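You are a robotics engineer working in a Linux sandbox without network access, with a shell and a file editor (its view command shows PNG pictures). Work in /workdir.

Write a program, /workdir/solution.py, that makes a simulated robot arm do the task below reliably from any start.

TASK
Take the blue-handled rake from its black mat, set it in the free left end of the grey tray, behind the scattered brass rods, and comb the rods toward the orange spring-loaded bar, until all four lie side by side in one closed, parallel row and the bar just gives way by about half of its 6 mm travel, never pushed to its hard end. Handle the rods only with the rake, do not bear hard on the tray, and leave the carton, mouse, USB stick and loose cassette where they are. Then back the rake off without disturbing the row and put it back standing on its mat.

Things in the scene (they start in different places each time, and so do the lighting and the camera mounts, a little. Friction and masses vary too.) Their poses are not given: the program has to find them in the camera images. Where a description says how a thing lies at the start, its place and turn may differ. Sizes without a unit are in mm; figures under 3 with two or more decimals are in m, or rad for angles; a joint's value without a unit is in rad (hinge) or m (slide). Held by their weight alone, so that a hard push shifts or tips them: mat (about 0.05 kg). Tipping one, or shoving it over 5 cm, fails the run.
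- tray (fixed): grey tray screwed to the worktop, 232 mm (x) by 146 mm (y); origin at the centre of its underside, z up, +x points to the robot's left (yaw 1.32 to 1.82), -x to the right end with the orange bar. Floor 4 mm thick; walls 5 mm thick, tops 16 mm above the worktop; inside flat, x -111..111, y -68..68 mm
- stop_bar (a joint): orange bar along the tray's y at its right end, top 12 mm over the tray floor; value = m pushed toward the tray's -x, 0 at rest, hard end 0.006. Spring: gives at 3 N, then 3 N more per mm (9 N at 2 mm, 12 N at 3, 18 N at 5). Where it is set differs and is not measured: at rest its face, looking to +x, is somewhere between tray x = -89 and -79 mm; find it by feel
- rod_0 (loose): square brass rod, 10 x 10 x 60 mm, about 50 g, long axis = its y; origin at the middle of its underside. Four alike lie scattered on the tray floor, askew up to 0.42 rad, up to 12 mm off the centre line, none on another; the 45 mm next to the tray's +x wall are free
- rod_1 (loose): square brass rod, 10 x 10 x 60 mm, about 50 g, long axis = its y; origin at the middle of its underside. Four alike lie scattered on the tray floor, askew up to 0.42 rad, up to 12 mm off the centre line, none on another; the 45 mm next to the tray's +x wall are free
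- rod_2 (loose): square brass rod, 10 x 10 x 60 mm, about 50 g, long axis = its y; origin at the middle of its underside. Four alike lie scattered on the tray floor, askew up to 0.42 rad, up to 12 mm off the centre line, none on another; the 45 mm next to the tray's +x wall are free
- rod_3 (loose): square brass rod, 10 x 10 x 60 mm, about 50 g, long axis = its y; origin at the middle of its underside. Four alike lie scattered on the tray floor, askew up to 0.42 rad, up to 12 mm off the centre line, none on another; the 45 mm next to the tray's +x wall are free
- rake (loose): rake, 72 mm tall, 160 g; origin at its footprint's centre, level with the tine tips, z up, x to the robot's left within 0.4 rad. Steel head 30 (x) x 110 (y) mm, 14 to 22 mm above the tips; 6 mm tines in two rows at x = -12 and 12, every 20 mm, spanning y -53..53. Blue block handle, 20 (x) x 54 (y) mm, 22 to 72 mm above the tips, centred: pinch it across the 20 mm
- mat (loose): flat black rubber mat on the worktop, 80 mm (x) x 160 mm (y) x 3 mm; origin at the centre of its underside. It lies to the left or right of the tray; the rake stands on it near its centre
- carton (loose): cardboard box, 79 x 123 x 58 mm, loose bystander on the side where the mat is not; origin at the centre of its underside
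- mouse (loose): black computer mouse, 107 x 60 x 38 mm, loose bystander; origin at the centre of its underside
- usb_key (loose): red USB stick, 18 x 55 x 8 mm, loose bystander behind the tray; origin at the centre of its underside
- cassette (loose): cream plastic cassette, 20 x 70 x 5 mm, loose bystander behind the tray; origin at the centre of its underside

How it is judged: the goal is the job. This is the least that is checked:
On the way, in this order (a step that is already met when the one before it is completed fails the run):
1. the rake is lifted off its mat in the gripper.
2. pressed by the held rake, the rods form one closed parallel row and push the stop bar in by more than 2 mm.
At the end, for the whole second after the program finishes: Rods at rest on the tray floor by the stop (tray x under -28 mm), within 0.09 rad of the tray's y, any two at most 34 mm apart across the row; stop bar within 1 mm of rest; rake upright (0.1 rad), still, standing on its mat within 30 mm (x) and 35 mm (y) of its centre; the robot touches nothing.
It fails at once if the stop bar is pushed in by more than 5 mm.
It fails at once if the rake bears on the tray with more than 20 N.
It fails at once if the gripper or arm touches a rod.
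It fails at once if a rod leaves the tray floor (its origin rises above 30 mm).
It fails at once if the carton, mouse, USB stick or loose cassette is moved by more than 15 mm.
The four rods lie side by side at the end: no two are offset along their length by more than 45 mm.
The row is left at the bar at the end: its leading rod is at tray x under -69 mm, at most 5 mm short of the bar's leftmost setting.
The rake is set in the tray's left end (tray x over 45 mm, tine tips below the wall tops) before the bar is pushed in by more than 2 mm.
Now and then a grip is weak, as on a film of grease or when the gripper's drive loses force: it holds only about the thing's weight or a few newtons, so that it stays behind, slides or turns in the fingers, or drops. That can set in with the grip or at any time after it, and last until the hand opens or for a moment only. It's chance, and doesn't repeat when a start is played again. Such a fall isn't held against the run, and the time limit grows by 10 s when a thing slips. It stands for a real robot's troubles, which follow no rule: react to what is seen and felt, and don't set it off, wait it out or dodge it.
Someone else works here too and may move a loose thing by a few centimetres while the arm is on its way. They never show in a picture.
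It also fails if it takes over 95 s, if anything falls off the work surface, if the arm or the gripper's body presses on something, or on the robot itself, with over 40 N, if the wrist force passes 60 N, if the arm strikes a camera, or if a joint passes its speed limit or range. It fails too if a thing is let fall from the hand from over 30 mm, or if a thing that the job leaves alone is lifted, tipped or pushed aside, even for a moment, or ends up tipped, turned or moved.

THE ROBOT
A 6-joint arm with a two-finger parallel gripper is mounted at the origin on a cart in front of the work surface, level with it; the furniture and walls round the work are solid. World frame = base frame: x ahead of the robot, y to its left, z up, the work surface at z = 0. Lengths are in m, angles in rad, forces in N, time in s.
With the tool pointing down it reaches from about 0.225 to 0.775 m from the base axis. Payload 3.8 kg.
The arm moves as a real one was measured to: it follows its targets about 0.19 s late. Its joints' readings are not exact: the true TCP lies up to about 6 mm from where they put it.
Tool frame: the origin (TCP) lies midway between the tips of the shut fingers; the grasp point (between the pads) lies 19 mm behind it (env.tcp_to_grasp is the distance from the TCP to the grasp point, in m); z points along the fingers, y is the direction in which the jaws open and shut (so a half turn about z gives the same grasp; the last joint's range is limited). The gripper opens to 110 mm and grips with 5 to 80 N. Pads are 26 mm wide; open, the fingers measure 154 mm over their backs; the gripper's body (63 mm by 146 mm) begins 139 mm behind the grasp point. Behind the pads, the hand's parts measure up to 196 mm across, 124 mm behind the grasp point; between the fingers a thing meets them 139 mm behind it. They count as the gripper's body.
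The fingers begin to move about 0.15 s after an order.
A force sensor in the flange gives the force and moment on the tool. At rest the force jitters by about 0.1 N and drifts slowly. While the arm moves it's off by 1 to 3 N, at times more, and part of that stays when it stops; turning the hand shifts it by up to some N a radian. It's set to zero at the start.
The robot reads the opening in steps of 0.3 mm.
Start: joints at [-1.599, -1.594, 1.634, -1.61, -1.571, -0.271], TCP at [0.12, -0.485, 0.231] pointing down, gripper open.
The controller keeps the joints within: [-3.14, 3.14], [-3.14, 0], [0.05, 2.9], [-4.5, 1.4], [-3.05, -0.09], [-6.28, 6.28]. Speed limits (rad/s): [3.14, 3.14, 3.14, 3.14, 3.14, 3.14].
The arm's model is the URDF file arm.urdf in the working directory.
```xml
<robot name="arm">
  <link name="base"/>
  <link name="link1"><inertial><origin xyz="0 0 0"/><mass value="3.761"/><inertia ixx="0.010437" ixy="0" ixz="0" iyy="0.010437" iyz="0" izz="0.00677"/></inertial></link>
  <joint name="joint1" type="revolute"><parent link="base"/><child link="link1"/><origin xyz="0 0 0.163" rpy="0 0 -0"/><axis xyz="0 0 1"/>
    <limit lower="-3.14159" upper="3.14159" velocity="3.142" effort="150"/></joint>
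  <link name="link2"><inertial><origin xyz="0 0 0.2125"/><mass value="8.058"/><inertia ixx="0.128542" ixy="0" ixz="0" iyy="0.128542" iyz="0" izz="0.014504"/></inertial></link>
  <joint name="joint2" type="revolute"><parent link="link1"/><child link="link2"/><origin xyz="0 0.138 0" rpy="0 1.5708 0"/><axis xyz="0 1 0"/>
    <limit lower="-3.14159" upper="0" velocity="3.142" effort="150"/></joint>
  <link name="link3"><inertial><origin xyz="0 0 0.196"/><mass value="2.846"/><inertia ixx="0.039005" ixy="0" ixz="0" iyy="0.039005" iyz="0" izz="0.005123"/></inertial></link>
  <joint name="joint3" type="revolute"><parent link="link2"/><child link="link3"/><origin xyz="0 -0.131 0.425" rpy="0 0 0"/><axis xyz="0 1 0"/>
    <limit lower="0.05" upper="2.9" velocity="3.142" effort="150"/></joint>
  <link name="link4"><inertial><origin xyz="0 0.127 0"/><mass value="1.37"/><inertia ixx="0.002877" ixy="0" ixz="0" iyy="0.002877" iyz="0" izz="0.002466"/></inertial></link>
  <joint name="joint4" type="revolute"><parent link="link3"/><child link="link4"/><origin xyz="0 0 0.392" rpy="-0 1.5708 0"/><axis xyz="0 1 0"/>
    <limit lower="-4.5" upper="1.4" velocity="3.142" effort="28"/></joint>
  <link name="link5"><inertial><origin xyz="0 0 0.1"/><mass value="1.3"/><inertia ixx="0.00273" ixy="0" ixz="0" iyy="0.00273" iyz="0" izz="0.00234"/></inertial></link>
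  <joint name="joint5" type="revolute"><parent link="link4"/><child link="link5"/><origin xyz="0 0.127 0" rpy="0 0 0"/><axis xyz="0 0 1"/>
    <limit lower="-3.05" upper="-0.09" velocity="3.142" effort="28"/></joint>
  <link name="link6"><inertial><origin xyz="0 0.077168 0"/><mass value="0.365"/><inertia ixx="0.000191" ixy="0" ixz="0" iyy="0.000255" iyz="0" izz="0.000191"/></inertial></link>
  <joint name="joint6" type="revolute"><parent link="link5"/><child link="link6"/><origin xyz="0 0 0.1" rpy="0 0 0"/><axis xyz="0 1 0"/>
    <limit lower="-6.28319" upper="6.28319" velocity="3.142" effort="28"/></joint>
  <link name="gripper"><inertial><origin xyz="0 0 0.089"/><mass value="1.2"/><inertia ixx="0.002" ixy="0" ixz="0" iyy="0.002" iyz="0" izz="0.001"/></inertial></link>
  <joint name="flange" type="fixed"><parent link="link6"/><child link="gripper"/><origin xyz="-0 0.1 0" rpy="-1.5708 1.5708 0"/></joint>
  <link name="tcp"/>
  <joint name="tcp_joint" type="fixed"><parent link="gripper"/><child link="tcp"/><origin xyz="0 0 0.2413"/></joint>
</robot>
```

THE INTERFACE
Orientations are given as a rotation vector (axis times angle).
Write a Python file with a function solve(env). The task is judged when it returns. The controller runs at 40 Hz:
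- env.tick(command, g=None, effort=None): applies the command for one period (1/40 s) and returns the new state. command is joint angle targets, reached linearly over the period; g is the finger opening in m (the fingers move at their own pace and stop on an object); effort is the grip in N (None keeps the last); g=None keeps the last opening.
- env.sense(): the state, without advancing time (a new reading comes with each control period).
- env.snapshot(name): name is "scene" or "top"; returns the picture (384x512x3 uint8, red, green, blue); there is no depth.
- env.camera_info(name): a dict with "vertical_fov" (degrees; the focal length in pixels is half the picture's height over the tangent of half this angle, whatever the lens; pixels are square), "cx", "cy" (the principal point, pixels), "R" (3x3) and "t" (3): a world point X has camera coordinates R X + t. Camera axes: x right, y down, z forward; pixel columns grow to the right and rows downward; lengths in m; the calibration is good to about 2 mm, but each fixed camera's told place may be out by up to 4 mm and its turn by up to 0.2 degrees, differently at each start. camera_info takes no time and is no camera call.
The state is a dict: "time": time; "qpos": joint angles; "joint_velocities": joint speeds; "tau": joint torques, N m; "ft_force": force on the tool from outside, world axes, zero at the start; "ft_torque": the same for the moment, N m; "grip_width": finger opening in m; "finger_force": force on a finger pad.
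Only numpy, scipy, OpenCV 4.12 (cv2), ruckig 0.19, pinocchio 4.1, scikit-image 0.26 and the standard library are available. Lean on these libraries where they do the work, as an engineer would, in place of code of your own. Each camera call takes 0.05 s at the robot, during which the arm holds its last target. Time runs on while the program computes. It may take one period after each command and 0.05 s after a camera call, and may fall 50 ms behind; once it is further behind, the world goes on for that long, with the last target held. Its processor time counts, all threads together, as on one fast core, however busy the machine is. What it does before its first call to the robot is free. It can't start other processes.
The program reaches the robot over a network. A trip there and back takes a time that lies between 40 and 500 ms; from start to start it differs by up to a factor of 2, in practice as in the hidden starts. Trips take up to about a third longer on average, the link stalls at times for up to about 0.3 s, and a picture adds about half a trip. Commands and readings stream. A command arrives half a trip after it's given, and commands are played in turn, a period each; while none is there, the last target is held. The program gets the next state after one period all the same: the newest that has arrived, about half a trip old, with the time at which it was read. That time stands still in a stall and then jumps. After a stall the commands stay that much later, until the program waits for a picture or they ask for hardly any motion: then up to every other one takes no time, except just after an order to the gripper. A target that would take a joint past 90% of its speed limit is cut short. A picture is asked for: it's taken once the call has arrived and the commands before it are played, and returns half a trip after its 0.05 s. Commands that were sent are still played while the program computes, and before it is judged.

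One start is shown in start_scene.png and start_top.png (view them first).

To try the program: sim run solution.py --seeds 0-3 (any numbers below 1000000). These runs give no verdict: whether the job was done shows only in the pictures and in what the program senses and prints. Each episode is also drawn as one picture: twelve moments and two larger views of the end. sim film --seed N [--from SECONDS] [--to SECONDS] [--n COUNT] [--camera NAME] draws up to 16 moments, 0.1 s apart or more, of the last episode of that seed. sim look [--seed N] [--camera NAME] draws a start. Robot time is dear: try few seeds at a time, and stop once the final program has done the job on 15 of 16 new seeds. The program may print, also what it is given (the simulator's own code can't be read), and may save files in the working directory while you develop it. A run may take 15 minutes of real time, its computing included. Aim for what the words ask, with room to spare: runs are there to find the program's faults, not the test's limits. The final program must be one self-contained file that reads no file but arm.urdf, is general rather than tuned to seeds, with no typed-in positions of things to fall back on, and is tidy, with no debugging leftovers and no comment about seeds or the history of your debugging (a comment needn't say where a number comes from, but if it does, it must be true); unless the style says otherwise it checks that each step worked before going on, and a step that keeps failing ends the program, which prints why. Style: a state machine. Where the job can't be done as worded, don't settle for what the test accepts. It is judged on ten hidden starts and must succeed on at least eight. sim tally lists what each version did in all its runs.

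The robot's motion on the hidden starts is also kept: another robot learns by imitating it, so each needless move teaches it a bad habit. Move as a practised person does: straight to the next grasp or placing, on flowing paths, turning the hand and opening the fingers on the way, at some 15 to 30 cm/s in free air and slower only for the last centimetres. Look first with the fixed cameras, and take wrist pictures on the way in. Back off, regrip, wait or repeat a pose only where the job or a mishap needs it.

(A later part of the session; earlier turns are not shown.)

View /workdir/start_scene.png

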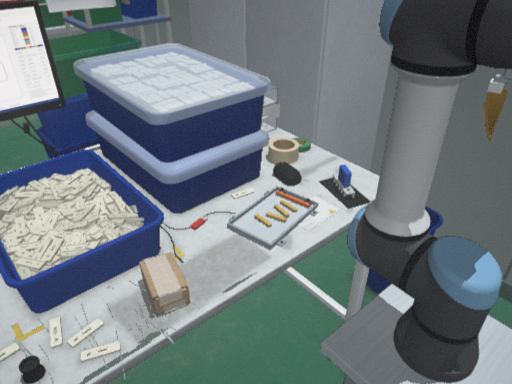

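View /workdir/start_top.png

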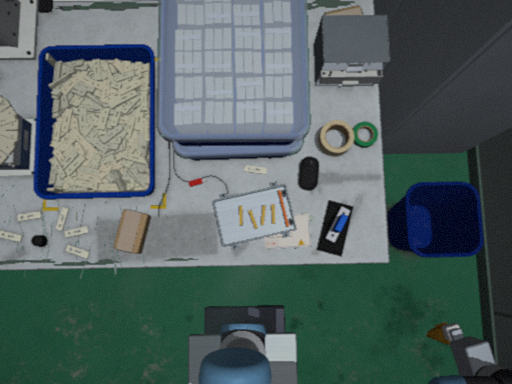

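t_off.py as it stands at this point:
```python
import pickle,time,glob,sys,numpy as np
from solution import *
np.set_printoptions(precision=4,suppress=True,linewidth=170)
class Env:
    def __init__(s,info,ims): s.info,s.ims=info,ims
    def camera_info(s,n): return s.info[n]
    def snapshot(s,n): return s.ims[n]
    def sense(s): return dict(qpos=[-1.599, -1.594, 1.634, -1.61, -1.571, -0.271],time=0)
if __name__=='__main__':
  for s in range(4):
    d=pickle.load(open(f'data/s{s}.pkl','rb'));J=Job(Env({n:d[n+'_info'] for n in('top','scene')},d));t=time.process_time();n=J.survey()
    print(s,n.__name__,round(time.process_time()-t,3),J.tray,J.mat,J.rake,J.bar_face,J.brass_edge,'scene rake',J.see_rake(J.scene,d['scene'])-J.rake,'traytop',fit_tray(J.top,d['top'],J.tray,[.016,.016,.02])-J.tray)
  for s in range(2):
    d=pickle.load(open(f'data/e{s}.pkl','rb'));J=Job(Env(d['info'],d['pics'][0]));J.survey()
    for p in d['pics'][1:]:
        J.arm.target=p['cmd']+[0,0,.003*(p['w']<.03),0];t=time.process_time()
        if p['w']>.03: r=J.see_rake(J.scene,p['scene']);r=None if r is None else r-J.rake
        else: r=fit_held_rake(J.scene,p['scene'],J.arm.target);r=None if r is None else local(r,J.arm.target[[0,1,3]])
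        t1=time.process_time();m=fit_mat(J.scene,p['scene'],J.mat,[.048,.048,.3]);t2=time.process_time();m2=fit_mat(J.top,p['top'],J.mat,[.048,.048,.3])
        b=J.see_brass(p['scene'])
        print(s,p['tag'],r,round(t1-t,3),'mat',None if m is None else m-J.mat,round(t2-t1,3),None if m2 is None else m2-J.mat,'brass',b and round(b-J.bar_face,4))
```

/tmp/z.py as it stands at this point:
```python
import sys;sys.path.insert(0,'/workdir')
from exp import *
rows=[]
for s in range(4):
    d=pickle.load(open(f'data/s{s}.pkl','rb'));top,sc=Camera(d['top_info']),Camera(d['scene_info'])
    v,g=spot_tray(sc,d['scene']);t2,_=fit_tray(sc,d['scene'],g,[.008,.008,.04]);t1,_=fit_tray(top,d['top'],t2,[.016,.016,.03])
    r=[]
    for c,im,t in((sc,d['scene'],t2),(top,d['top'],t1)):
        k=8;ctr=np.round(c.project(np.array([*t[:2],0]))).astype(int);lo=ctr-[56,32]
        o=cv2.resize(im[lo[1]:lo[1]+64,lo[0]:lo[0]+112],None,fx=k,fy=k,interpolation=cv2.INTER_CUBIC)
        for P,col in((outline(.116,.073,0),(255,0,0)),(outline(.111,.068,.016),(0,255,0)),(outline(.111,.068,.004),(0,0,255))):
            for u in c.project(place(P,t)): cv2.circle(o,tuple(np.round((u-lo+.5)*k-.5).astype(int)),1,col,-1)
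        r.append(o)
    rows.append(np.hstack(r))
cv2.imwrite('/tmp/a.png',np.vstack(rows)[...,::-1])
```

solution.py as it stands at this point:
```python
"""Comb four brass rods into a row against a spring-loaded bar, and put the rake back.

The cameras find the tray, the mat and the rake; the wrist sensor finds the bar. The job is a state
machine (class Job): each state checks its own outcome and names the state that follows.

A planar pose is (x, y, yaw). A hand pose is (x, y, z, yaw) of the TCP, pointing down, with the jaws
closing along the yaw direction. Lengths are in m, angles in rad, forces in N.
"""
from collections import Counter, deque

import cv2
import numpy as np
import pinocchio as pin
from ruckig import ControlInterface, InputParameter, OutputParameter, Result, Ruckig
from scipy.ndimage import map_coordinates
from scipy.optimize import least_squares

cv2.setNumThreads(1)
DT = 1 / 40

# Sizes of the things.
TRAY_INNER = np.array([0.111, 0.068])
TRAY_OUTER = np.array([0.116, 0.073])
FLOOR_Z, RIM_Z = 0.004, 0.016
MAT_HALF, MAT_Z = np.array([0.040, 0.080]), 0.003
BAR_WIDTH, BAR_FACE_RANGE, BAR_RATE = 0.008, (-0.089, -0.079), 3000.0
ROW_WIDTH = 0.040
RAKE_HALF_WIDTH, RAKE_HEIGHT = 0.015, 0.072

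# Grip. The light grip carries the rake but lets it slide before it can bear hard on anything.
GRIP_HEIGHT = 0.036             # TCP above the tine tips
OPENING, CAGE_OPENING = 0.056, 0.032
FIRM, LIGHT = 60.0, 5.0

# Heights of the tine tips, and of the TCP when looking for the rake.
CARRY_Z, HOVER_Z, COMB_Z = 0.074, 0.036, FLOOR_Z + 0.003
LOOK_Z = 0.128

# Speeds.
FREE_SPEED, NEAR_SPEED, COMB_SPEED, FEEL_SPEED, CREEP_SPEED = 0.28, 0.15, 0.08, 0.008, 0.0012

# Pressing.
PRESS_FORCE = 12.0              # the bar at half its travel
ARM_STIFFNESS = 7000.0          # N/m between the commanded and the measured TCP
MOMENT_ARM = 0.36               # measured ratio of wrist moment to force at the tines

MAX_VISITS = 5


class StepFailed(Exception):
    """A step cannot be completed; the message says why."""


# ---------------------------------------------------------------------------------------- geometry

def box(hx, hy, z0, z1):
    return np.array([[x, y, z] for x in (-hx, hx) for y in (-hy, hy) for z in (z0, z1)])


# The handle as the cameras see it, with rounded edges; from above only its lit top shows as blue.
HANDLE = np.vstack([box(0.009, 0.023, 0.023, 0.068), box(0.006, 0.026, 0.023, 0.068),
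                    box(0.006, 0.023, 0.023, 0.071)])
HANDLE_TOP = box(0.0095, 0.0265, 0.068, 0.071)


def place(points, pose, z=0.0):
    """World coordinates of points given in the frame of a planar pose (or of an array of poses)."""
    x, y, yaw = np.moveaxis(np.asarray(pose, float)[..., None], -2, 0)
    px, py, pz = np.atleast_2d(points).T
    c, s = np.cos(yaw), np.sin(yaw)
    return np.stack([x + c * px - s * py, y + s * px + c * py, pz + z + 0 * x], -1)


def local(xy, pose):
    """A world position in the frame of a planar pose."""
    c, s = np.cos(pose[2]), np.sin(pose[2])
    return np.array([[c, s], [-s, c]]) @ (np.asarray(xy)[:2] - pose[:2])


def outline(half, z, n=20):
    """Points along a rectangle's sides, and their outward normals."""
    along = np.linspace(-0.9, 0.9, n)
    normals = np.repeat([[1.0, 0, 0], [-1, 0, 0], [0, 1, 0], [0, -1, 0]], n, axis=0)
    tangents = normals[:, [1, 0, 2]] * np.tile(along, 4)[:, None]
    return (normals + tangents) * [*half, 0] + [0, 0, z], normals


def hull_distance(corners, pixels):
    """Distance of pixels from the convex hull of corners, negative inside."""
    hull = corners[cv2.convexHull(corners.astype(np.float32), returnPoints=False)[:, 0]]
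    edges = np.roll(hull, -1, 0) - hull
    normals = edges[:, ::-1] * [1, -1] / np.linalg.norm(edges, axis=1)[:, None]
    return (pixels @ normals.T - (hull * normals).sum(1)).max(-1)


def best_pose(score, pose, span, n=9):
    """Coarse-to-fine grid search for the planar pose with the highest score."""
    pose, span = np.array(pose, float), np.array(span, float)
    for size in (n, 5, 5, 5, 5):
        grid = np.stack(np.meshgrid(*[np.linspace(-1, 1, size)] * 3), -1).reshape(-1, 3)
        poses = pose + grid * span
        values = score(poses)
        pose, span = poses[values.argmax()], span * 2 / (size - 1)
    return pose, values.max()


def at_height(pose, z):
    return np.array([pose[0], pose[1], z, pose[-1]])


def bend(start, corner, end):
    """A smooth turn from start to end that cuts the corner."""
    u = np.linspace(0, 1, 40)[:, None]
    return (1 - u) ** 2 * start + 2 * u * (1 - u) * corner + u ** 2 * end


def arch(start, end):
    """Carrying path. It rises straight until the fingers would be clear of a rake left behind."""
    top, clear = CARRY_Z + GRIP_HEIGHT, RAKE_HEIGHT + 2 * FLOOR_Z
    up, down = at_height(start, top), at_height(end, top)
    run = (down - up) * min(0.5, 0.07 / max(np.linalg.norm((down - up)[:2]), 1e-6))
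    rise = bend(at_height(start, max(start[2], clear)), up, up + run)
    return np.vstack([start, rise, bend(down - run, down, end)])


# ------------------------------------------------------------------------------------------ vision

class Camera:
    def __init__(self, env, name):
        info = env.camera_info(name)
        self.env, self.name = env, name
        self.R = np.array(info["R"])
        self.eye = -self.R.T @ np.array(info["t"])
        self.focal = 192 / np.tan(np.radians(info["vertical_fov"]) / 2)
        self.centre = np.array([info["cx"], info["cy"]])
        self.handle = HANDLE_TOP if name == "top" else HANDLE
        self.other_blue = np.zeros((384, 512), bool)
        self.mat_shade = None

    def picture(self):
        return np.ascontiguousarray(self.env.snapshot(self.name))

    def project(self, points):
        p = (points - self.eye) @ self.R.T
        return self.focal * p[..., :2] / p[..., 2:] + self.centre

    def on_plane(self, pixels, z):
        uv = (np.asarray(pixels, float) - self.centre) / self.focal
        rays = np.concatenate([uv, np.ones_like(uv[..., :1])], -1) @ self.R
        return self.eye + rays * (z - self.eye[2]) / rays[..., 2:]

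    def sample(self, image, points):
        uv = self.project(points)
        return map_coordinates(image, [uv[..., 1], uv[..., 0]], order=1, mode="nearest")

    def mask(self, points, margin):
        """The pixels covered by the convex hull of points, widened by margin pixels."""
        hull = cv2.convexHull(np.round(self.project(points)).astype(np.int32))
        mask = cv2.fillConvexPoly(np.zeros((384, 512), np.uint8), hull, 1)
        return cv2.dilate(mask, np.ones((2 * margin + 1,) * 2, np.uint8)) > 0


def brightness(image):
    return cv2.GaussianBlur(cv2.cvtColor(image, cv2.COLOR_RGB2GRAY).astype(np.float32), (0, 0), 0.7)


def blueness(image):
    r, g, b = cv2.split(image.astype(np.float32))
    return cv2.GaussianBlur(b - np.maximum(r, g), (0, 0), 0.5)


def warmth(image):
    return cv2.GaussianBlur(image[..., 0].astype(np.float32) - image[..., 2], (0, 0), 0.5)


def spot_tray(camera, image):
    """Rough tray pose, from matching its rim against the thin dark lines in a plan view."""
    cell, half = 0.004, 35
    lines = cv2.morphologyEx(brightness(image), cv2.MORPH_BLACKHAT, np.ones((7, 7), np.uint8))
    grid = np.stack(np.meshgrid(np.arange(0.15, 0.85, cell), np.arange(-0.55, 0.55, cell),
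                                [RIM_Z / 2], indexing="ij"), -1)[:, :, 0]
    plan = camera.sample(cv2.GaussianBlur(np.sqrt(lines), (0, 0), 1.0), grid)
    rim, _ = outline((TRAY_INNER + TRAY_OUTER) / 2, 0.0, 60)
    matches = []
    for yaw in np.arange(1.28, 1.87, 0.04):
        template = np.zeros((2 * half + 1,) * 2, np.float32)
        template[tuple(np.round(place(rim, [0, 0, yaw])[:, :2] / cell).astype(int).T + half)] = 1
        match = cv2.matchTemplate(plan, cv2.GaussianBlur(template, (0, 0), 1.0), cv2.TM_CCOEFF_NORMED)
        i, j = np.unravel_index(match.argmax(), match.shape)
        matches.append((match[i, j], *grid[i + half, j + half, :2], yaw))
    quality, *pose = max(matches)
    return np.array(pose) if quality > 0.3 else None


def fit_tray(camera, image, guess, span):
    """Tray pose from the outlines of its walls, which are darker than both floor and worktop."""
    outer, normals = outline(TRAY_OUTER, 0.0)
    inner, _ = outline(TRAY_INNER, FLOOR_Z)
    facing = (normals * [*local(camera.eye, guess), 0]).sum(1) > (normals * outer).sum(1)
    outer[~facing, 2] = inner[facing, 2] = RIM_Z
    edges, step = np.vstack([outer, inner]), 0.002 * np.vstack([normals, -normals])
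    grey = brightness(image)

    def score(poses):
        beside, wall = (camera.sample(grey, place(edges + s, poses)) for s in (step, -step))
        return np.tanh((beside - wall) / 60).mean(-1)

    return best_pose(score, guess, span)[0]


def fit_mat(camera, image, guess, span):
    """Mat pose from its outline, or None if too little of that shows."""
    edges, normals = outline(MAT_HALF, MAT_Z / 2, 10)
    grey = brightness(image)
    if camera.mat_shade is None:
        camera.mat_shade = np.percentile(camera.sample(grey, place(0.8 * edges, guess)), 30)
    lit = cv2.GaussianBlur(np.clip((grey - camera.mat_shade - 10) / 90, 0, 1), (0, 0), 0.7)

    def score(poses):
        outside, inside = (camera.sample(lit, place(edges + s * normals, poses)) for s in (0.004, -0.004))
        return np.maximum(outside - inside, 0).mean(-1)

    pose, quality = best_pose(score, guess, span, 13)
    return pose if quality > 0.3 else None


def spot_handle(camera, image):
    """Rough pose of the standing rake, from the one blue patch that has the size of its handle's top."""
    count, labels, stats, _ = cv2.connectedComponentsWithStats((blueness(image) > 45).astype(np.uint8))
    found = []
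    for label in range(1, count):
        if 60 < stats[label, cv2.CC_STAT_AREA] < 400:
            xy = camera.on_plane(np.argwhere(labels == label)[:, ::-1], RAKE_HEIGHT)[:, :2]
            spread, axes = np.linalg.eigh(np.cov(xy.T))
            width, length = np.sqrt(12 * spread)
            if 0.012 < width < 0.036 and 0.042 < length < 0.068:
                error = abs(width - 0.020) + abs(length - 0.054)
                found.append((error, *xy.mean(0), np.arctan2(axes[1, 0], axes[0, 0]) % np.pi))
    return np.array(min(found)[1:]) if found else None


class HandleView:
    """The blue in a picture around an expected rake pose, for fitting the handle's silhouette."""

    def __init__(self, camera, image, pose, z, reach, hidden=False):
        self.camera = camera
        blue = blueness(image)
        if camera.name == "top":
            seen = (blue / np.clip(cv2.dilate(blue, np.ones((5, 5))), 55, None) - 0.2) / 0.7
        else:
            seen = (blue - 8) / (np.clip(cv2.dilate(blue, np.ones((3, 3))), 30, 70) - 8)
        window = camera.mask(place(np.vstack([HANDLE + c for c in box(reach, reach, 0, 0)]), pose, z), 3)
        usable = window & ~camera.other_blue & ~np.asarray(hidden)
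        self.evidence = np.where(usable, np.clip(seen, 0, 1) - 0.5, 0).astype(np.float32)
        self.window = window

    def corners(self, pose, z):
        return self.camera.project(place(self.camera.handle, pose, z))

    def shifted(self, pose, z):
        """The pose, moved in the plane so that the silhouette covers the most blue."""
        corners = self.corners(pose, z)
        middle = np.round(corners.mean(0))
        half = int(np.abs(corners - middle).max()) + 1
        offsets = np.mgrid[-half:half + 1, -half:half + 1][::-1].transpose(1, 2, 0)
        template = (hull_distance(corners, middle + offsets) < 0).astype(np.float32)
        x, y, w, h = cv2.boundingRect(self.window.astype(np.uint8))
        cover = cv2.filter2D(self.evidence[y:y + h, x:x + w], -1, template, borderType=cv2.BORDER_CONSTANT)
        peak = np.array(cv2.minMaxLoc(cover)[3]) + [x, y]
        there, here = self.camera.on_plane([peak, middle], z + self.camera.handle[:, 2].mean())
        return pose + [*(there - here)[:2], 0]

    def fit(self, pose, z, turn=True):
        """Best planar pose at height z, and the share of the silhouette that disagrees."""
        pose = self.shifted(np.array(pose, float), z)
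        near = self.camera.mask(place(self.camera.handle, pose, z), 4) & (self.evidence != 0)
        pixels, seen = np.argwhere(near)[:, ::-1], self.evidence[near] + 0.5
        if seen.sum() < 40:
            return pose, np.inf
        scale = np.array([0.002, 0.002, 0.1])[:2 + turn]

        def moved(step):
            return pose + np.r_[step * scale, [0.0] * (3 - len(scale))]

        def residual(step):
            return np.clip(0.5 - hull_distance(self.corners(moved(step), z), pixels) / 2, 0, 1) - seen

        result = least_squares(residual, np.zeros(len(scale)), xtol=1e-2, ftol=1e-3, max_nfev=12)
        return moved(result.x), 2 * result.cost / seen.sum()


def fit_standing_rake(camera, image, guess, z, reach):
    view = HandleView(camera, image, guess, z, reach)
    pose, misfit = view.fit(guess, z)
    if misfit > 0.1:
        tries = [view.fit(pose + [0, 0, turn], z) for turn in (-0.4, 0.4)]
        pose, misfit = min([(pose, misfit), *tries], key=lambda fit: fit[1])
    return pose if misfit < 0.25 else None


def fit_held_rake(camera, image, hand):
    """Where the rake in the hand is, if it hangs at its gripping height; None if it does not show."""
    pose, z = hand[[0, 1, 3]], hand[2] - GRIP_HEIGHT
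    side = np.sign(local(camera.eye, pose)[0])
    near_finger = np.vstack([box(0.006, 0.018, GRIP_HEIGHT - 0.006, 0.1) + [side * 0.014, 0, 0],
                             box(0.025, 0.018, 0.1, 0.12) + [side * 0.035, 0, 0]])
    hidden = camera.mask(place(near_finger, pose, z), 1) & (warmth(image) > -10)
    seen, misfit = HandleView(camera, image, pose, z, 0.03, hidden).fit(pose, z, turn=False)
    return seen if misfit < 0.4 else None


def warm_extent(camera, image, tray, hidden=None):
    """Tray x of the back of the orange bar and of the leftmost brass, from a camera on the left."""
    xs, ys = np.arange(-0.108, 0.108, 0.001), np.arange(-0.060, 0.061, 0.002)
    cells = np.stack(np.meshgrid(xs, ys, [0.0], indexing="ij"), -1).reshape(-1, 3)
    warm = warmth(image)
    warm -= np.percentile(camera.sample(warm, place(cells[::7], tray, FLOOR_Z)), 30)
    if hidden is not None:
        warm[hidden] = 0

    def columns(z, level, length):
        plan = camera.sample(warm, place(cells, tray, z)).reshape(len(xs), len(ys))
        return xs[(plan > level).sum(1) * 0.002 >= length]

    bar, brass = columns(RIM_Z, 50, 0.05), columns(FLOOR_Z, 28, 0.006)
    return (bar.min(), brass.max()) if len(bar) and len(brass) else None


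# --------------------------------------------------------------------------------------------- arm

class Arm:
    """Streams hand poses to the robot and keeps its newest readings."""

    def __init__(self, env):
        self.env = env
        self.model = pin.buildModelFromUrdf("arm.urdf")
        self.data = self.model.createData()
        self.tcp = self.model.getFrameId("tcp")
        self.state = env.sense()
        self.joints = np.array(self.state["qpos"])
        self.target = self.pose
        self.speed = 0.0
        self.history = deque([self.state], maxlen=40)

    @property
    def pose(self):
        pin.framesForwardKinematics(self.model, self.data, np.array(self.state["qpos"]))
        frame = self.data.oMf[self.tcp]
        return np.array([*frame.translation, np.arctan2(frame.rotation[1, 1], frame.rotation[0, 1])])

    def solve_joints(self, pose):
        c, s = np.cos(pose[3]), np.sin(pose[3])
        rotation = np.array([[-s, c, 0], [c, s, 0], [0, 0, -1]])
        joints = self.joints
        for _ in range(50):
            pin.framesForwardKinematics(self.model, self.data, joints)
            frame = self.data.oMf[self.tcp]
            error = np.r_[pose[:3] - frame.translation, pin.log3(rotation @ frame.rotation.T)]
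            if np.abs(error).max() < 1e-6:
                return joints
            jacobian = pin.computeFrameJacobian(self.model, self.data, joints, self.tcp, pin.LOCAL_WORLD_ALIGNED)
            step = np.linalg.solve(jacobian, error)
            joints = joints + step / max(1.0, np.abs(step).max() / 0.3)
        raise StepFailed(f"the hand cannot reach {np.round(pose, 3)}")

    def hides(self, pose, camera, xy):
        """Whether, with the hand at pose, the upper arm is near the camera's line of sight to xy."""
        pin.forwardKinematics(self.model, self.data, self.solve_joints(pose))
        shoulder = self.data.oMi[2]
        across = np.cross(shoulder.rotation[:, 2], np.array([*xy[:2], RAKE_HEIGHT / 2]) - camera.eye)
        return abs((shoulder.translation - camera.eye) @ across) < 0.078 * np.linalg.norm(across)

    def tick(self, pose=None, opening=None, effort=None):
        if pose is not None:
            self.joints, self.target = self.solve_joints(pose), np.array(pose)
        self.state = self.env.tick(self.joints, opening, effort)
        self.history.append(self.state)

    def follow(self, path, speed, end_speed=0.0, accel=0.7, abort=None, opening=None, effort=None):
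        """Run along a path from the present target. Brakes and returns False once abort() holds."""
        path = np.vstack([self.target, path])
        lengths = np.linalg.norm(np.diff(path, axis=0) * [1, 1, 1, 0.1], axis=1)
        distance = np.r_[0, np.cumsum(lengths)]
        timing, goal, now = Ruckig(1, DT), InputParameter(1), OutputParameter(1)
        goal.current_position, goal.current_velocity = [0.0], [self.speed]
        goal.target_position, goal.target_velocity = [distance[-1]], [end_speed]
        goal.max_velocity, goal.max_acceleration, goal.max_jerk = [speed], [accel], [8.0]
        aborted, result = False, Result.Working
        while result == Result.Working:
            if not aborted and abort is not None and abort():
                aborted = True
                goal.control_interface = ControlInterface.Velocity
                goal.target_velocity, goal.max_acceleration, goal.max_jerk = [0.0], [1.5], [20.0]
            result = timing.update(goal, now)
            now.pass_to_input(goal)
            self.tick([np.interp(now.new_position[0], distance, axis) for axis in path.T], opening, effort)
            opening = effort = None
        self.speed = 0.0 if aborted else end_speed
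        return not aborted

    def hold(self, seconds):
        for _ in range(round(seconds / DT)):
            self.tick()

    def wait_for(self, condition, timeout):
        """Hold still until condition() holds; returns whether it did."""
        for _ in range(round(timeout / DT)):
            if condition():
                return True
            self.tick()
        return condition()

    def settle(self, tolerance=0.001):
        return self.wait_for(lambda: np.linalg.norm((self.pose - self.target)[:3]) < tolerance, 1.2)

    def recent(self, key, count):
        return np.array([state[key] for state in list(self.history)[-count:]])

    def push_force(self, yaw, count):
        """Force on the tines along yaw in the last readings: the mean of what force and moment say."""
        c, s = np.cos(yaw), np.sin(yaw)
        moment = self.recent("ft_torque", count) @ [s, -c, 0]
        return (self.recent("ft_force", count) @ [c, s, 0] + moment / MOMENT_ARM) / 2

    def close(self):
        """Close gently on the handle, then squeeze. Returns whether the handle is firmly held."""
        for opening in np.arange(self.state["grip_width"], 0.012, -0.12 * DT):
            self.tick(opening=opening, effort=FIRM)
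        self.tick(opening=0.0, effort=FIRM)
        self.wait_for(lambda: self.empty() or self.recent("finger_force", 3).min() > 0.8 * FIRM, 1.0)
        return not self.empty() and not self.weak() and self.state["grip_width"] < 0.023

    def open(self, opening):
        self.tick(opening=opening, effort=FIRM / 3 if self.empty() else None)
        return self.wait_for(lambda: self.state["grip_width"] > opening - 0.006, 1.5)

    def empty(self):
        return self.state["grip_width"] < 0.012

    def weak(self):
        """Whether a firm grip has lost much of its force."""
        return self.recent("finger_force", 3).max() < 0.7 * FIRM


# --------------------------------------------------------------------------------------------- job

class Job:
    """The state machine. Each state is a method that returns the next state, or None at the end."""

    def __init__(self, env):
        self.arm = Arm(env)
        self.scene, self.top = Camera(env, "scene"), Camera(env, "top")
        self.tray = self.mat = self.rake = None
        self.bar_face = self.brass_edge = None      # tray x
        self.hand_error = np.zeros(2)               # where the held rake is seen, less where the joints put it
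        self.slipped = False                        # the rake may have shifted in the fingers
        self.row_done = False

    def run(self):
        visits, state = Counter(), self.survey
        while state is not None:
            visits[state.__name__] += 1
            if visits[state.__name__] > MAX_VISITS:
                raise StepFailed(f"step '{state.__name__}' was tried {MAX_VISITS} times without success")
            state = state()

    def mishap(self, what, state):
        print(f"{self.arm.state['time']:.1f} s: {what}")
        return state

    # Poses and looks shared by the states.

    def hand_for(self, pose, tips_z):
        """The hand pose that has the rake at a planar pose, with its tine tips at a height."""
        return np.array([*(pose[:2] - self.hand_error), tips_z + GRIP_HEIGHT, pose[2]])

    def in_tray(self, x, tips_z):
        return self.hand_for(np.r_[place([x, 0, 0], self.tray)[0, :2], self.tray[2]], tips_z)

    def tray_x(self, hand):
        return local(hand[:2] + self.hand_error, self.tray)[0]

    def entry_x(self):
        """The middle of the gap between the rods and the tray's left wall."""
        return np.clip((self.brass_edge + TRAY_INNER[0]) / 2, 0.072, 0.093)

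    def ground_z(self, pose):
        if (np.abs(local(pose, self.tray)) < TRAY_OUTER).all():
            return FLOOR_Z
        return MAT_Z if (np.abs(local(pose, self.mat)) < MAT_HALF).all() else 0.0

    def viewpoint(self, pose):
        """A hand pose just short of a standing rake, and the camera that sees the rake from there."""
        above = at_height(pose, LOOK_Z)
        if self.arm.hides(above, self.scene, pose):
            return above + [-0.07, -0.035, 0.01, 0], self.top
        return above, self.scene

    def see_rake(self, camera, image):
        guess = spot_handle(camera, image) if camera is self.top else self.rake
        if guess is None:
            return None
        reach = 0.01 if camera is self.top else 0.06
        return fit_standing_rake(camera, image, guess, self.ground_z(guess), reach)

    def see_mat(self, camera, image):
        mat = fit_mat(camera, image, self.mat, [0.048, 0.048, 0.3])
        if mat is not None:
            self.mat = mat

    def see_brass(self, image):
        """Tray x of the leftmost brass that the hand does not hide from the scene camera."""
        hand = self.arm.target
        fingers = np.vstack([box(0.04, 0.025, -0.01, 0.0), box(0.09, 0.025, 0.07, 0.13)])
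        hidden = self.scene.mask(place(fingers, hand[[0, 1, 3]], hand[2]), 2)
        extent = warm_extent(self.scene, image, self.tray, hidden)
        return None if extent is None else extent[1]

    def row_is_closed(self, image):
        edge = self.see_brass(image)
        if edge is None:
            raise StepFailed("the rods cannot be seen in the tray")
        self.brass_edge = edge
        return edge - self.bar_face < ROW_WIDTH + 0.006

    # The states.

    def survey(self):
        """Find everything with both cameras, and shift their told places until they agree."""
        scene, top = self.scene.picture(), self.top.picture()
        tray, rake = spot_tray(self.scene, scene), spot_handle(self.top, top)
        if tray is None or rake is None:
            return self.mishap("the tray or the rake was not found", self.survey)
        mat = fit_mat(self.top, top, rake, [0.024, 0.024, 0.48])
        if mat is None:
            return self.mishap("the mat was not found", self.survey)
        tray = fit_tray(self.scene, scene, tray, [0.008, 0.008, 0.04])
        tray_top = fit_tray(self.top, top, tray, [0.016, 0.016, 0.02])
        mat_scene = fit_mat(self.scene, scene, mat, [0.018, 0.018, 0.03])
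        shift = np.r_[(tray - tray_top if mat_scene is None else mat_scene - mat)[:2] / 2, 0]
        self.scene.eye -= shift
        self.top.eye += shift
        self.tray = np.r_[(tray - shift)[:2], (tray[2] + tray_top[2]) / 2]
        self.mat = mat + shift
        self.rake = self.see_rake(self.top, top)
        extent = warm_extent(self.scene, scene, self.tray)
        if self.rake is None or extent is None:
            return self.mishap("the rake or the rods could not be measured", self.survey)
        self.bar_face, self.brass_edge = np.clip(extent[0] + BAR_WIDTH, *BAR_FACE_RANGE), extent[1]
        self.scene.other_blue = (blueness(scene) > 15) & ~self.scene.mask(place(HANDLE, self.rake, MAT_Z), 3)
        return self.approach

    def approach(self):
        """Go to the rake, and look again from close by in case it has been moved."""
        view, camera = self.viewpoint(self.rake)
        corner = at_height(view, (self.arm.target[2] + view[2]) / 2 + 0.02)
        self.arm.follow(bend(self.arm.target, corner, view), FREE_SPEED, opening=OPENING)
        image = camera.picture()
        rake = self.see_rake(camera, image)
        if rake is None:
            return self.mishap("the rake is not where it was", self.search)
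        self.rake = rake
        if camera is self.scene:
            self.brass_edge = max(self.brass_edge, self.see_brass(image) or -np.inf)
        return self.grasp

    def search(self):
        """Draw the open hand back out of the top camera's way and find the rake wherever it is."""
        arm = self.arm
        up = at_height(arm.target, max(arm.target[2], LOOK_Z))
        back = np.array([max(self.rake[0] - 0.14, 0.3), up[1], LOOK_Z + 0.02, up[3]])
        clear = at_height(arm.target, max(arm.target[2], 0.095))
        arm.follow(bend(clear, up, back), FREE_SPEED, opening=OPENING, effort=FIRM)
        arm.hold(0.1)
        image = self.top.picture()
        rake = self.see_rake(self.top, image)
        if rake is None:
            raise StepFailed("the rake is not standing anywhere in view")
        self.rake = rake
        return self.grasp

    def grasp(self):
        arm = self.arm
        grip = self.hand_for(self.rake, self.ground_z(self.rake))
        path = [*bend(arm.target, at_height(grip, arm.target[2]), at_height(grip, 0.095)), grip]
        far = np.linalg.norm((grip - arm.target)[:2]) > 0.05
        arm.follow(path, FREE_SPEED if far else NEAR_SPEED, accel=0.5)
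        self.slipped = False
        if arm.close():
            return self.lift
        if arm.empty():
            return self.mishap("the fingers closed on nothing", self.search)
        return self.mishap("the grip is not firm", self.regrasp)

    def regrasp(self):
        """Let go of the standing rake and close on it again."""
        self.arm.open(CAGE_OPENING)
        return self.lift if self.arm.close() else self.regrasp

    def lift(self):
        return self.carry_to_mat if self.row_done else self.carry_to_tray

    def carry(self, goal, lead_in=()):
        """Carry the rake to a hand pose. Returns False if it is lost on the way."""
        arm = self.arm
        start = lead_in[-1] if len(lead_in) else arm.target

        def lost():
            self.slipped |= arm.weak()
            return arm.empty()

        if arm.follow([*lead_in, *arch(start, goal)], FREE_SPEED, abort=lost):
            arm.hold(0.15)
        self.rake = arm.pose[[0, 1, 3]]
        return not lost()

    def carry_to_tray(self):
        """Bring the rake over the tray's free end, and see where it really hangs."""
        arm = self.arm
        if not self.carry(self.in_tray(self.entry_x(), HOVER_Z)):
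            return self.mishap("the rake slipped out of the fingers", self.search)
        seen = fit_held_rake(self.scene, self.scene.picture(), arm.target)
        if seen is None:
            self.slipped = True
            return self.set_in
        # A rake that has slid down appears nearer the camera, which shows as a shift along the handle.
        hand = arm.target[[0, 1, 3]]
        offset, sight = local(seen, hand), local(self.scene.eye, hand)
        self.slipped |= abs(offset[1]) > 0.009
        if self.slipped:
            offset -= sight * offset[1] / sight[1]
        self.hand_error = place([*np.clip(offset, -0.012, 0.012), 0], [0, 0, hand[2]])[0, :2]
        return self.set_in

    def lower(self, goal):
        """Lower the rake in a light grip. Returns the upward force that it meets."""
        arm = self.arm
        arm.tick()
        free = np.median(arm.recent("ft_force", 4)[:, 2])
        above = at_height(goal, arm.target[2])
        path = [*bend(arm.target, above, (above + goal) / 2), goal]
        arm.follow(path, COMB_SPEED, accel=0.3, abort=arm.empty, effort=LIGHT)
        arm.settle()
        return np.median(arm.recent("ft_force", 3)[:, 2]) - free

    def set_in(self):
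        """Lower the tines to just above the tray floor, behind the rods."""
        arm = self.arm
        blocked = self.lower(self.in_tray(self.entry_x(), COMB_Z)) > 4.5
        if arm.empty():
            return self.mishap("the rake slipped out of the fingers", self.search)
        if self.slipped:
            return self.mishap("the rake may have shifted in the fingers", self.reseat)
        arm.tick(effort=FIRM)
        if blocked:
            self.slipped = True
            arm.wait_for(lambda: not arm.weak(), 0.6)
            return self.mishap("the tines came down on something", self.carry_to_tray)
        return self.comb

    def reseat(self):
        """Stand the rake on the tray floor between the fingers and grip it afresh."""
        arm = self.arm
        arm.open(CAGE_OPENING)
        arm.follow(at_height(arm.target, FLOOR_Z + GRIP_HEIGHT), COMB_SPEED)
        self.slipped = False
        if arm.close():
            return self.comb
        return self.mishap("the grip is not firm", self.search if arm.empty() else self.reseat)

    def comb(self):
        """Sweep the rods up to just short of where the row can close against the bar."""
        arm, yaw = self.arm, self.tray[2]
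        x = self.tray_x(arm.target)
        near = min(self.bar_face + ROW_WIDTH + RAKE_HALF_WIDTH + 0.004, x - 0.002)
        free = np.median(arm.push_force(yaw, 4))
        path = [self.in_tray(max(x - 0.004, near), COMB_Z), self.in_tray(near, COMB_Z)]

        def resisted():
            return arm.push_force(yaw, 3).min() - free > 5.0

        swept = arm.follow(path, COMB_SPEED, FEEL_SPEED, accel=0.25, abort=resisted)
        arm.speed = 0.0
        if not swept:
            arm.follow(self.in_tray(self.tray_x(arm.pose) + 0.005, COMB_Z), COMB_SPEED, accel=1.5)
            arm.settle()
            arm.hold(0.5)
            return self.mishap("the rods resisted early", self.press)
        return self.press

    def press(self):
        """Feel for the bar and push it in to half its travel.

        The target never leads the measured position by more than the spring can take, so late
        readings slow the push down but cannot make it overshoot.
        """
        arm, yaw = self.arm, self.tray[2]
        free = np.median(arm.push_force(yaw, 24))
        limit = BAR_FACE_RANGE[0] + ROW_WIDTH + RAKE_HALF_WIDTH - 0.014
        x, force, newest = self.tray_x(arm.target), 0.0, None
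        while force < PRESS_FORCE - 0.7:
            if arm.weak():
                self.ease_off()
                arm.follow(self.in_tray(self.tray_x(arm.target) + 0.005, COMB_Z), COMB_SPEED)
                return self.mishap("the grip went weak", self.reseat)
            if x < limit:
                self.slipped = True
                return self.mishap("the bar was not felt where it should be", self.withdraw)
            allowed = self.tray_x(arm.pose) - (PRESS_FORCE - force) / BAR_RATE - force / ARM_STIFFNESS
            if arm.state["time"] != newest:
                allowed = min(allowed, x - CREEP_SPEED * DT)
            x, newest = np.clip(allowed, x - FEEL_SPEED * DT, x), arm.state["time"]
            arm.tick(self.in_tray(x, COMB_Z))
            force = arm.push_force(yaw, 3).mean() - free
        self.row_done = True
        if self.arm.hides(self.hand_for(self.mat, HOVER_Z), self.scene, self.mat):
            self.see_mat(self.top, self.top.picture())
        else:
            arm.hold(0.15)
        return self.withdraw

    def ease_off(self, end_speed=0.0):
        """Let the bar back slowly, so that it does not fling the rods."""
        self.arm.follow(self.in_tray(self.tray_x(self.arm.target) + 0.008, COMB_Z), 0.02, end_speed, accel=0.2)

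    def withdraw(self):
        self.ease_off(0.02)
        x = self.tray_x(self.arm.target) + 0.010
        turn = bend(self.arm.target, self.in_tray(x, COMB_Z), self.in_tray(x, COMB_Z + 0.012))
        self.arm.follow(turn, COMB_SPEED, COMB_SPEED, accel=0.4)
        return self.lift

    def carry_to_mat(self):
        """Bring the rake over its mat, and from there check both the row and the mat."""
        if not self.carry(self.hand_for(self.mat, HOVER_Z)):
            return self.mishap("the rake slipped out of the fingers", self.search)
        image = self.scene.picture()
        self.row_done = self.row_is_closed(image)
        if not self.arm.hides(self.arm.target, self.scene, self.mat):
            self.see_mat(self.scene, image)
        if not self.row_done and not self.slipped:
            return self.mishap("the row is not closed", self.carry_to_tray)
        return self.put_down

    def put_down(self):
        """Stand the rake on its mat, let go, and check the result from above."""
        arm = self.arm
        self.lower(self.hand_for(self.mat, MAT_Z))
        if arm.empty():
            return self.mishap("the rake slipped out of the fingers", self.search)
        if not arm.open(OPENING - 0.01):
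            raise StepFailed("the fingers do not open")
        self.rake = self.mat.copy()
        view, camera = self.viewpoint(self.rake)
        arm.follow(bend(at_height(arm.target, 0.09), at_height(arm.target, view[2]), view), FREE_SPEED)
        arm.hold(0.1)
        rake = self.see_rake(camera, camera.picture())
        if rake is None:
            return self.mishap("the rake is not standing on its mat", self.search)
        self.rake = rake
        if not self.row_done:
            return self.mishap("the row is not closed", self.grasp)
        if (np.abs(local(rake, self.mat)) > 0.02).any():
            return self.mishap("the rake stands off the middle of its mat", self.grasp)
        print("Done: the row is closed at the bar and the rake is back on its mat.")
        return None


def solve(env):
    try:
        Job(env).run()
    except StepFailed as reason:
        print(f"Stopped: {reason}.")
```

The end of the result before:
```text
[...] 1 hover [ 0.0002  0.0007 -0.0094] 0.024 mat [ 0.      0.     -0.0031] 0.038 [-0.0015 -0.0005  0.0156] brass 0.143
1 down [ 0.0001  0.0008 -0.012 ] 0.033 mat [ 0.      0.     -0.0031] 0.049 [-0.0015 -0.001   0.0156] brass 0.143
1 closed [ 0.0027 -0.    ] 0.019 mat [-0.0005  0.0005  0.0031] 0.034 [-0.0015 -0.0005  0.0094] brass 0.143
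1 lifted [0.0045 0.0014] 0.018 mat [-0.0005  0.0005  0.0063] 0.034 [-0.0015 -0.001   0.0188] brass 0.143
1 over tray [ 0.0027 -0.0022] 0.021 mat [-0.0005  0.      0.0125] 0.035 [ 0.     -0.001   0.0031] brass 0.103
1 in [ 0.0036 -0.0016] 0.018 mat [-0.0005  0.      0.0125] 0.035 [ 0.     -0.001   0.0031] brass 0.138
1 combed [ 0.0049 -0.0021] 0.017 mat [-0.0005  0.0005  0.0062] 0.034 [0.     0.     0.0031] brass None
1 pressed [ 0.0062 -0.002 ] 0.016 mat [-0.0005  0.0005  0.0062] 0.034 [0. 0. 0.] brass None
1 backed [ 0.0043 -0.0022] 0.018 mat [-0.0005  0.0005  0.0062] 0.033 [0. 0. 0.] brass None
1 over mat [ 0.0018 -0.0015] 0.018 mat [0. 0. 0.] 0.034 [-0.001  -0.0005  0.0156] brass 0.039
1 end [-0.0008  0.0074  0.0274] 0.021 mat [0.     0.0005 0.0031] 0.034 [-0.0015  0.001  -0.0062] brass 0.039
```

```bash
cd /workdir; python3 - <<'E'
s=open('solution.py').read()
old="""            seen = (blue - 8) / (np.clip(cv2.dilate(blue, np.ones((3, 3))), 30, 70) - 8)
"""
new="""            # The edge lies halfway between the handle's blue and whatever colour is beside it.
            high = np.minimum(cv2.dilate(blue, np.ones((5, 5))), 60)
            low = np.minimum(cv2.erode(blue, np.ones((5, 5))), 0)
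            seen = np.where(high > 22, ((blue - low) / np.maximum(high - low, 1) - 0.15) / 0.7, 0)
"""
assert old in s
open('solution.py','w').write(s.replace(old,new))
E
python3 t_off.py | cut -c1-220
cat > /tmp/hv.py <<'E'
import sys;sys.path.insert(0,'/workdir')
from t_off import *
import solution
T=[]
orig=HandleView.fit
def fit(self,pose,z,turn=True):
    r=orig(self,pose,z,turn);last[:]=[self,r,z];return r
last=[];HandleView.fit=fit
for s in range(2):
    d=pickle.load(open(f'data/e{s}.pkl','rb'));J=Job(Env(d['info'],d['pics'][0]));J.survey()
    for i in(1,5,6,8,10):
        p=d['pics'][i];h=p['cmd']+[0,0,.003,0]
        if i==1:J.see_rake(J.scene,p['scene'])
        else:fit_held_rake(J.scene,p['scene'],h)
        v,(pose,e),z=last;c=v.corners(pose,z);lo=np.round(c.mean(0)).astype(int)-22;k=8
        for im in(p['scene'],cv2.cvtColor(((v.evidence+.5)*255).astype(np.uint8),cv2.COLOR_GRAY2RGB)):
            o=cv2.resize(im[lo[1]:lo[1]+44,lo[0]:lo[0]+44],None,fx=k,fy=k,interpolation=cv2.INTER_NEAREST)
            cv2.polylines(o,[cv2.convexHull(((c-lo+.5)*k).astype(np.int32))],True,(255,0,0));cv2.putText(o,f'{e:.3f}',(5,20),0,.7,(255,0,0),2);T.append(o)
cv2.imwrite('/tmp/a.png',np.vstack([np.hstack(T[s*10+j:s*10+10:2]) for s in(0,1) for j in(0,1)])[...,::-1])
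E
python3 /tmp/hv.py
```

View /tmp/a.png

```text
0 approach 0.214 [0.4825 0.1034 1.3259] [ 0.4509 -0.211   1.8695] [ 0.4533 -0.2065  2.168 ] -0.08099999999999999 0.07200000000000016 scene rake [ 0.0014 -0.0019 -0.0116] traytop [-0.0005 -0.0013  0.0012]
1 approach 0.248 [0.4678 0.0787 1.7969] [0.4456 0.2993 1.5892] [0.44   0.3001 1.691 ] -0.088 0.055000000000000146 scene rake [0.0008 0.0002 0.0269] traytop [ 0.001  -0.0028 -0.0009]
2 approach 0.263 [0.5108 0.0072 1.368 ] [0.4537 0.3837 1.557 ] [0.4612 0.3862 1.8388] -0.08199999999999999 0.06100000000000015 scene rake [ 0.0016 -0.0002  0.057 ] traytop [ 0.0015 -0.0065 -0.0066]
3 approach 0.252 [ 0.4598 -0.0175  1.6091] [0.4564 0.2647 1.5536] [0.4483 0.2674 1.5873] -0.089 0.04700000000000014 scene rake [ 0.0018 -0.0009  0.043 ] traytop [0.0008 0.001  0.0044]
0 hover [ 0.0005 -0.0014 -0.0753] 0.036 mat [-0.001  -0.0005  0.0031] 0.055 [-0.001   0.     -0.0188] brass 0.153
0 down None 0.019 mat [-0.001  -0.0005  0.0031] 0.027 [ 0.    -0.004  0.05 ] brass 0.153
0 closed [0.0038 0.0011] 0.018 mat [-0.001  -0.001   0.0063] 0.034 [ 0.     -0.0035  0.0469] brass 0.153
0 lifted [0.009 0.001] 0.016 mat [-0.0015  0.     -0.0031] 0.034 [-0.0015  0.0015 -0.0375] brass 0.153
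0 over tray [-0.0029 -0.0015] 0.023 mat [-0.0005  0.0005 -0.0063] 0.034 [0. 0. 0.] brass 0.095
0 in [-0.0043 -0.0066] 0.022 mat [-0.0005  0.0005 -0.0063] 0.037 [0. 0. 0.] brass 0.096
0 combed [-0.0042 -0.005 ] 0.022 mat [-0.0005  0.0005 -0.0063] 0.037 [0. 0. 0.] brass 0.041
0 pressed [-0.0044 -0.0058] 0.02 mat [-0.0005  0.0005 -0.0063] 0.035 [0. 0. 0.] brass None
0 backed [-0.0063 -0.0045] 0.019 mat [-0.0005  0.0005 -0.0062] 0.034 [0. 0. 0.] brass None
0 over mat [-0.0138 -0.0002] 0.031 mat [-0.001 -0.001  0.   ] 0.044 [ 0.     -0.0045  0.0531] brass 0.045
0 end [-0.0005  0.0007 -0.0573] 0.025 mat [-0.001  -0.0005  0.0031] 0.051 [-0.001  -0.001   0.0094] brass 0.045
1 hover [0.0005 0.0006 0.0055] 0.021 mat [ 0.      0.     -0.0031] 0.033 [-0.0015 -0.0005  0.0156] brass 0.143
1 down [0.001  0.0008 0.0624] 0.024 mat [ 0.      0.     -0.0031] 0.035 [-0.0015 -0.001   0.0156] brass 0.143
1 closed [0.0019 0.0005] 0.022 mat [-0.0005  0.0005  0.0031] 0.032 [-0.0015 -0.0005  0.0094] brass 0.143
1 lifted [0.0038 0.002 ] 0.02 mat [-0.0005  0.0005  0.0063] 0.034 [-0.0015 -0.001   0.0188] brass 0.143
1 over tray [0.0034 0.    ] 0.018 mat [-0.0005  0.      0.0125] 0.054 [ 0.     -0.001   0.0031] brass 0.103
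1 in [0.0043 0.001 ] 0.023 mat [-0.0005  0.      0.0125] 0.039 [ 0.     -0.001   0.0031] brass 0.138
1 combed [0.0051 0.0003] 0.022 mat [-0.0005  0.0005  0.0062] 0.041 [0.     0.     0.0031] brass None
1 pressed [0.0076 0.0011] 0.02 mat [-0.0005  0.0005  0.0062] 0.036 [0. 0. 0.] brass None
1 backed [ 0.0047 -0.0002] 0.019 mat [-0.0005  0.0005  0.0062] 0.038 [0. 0. 0.] brass None
1 over mat [ 0.001 -0.001] 0.02 mat [0. 0. 0.] 0.039 [-0.001  -0.0005  0.0156] brass 0.039
1 end [-0.0004  0.0072  0.0437] 0.024 mat [0.     0.0005 0.0031] 0.036 [-0.0015  0.001  -0.0062] brass 0.039
```

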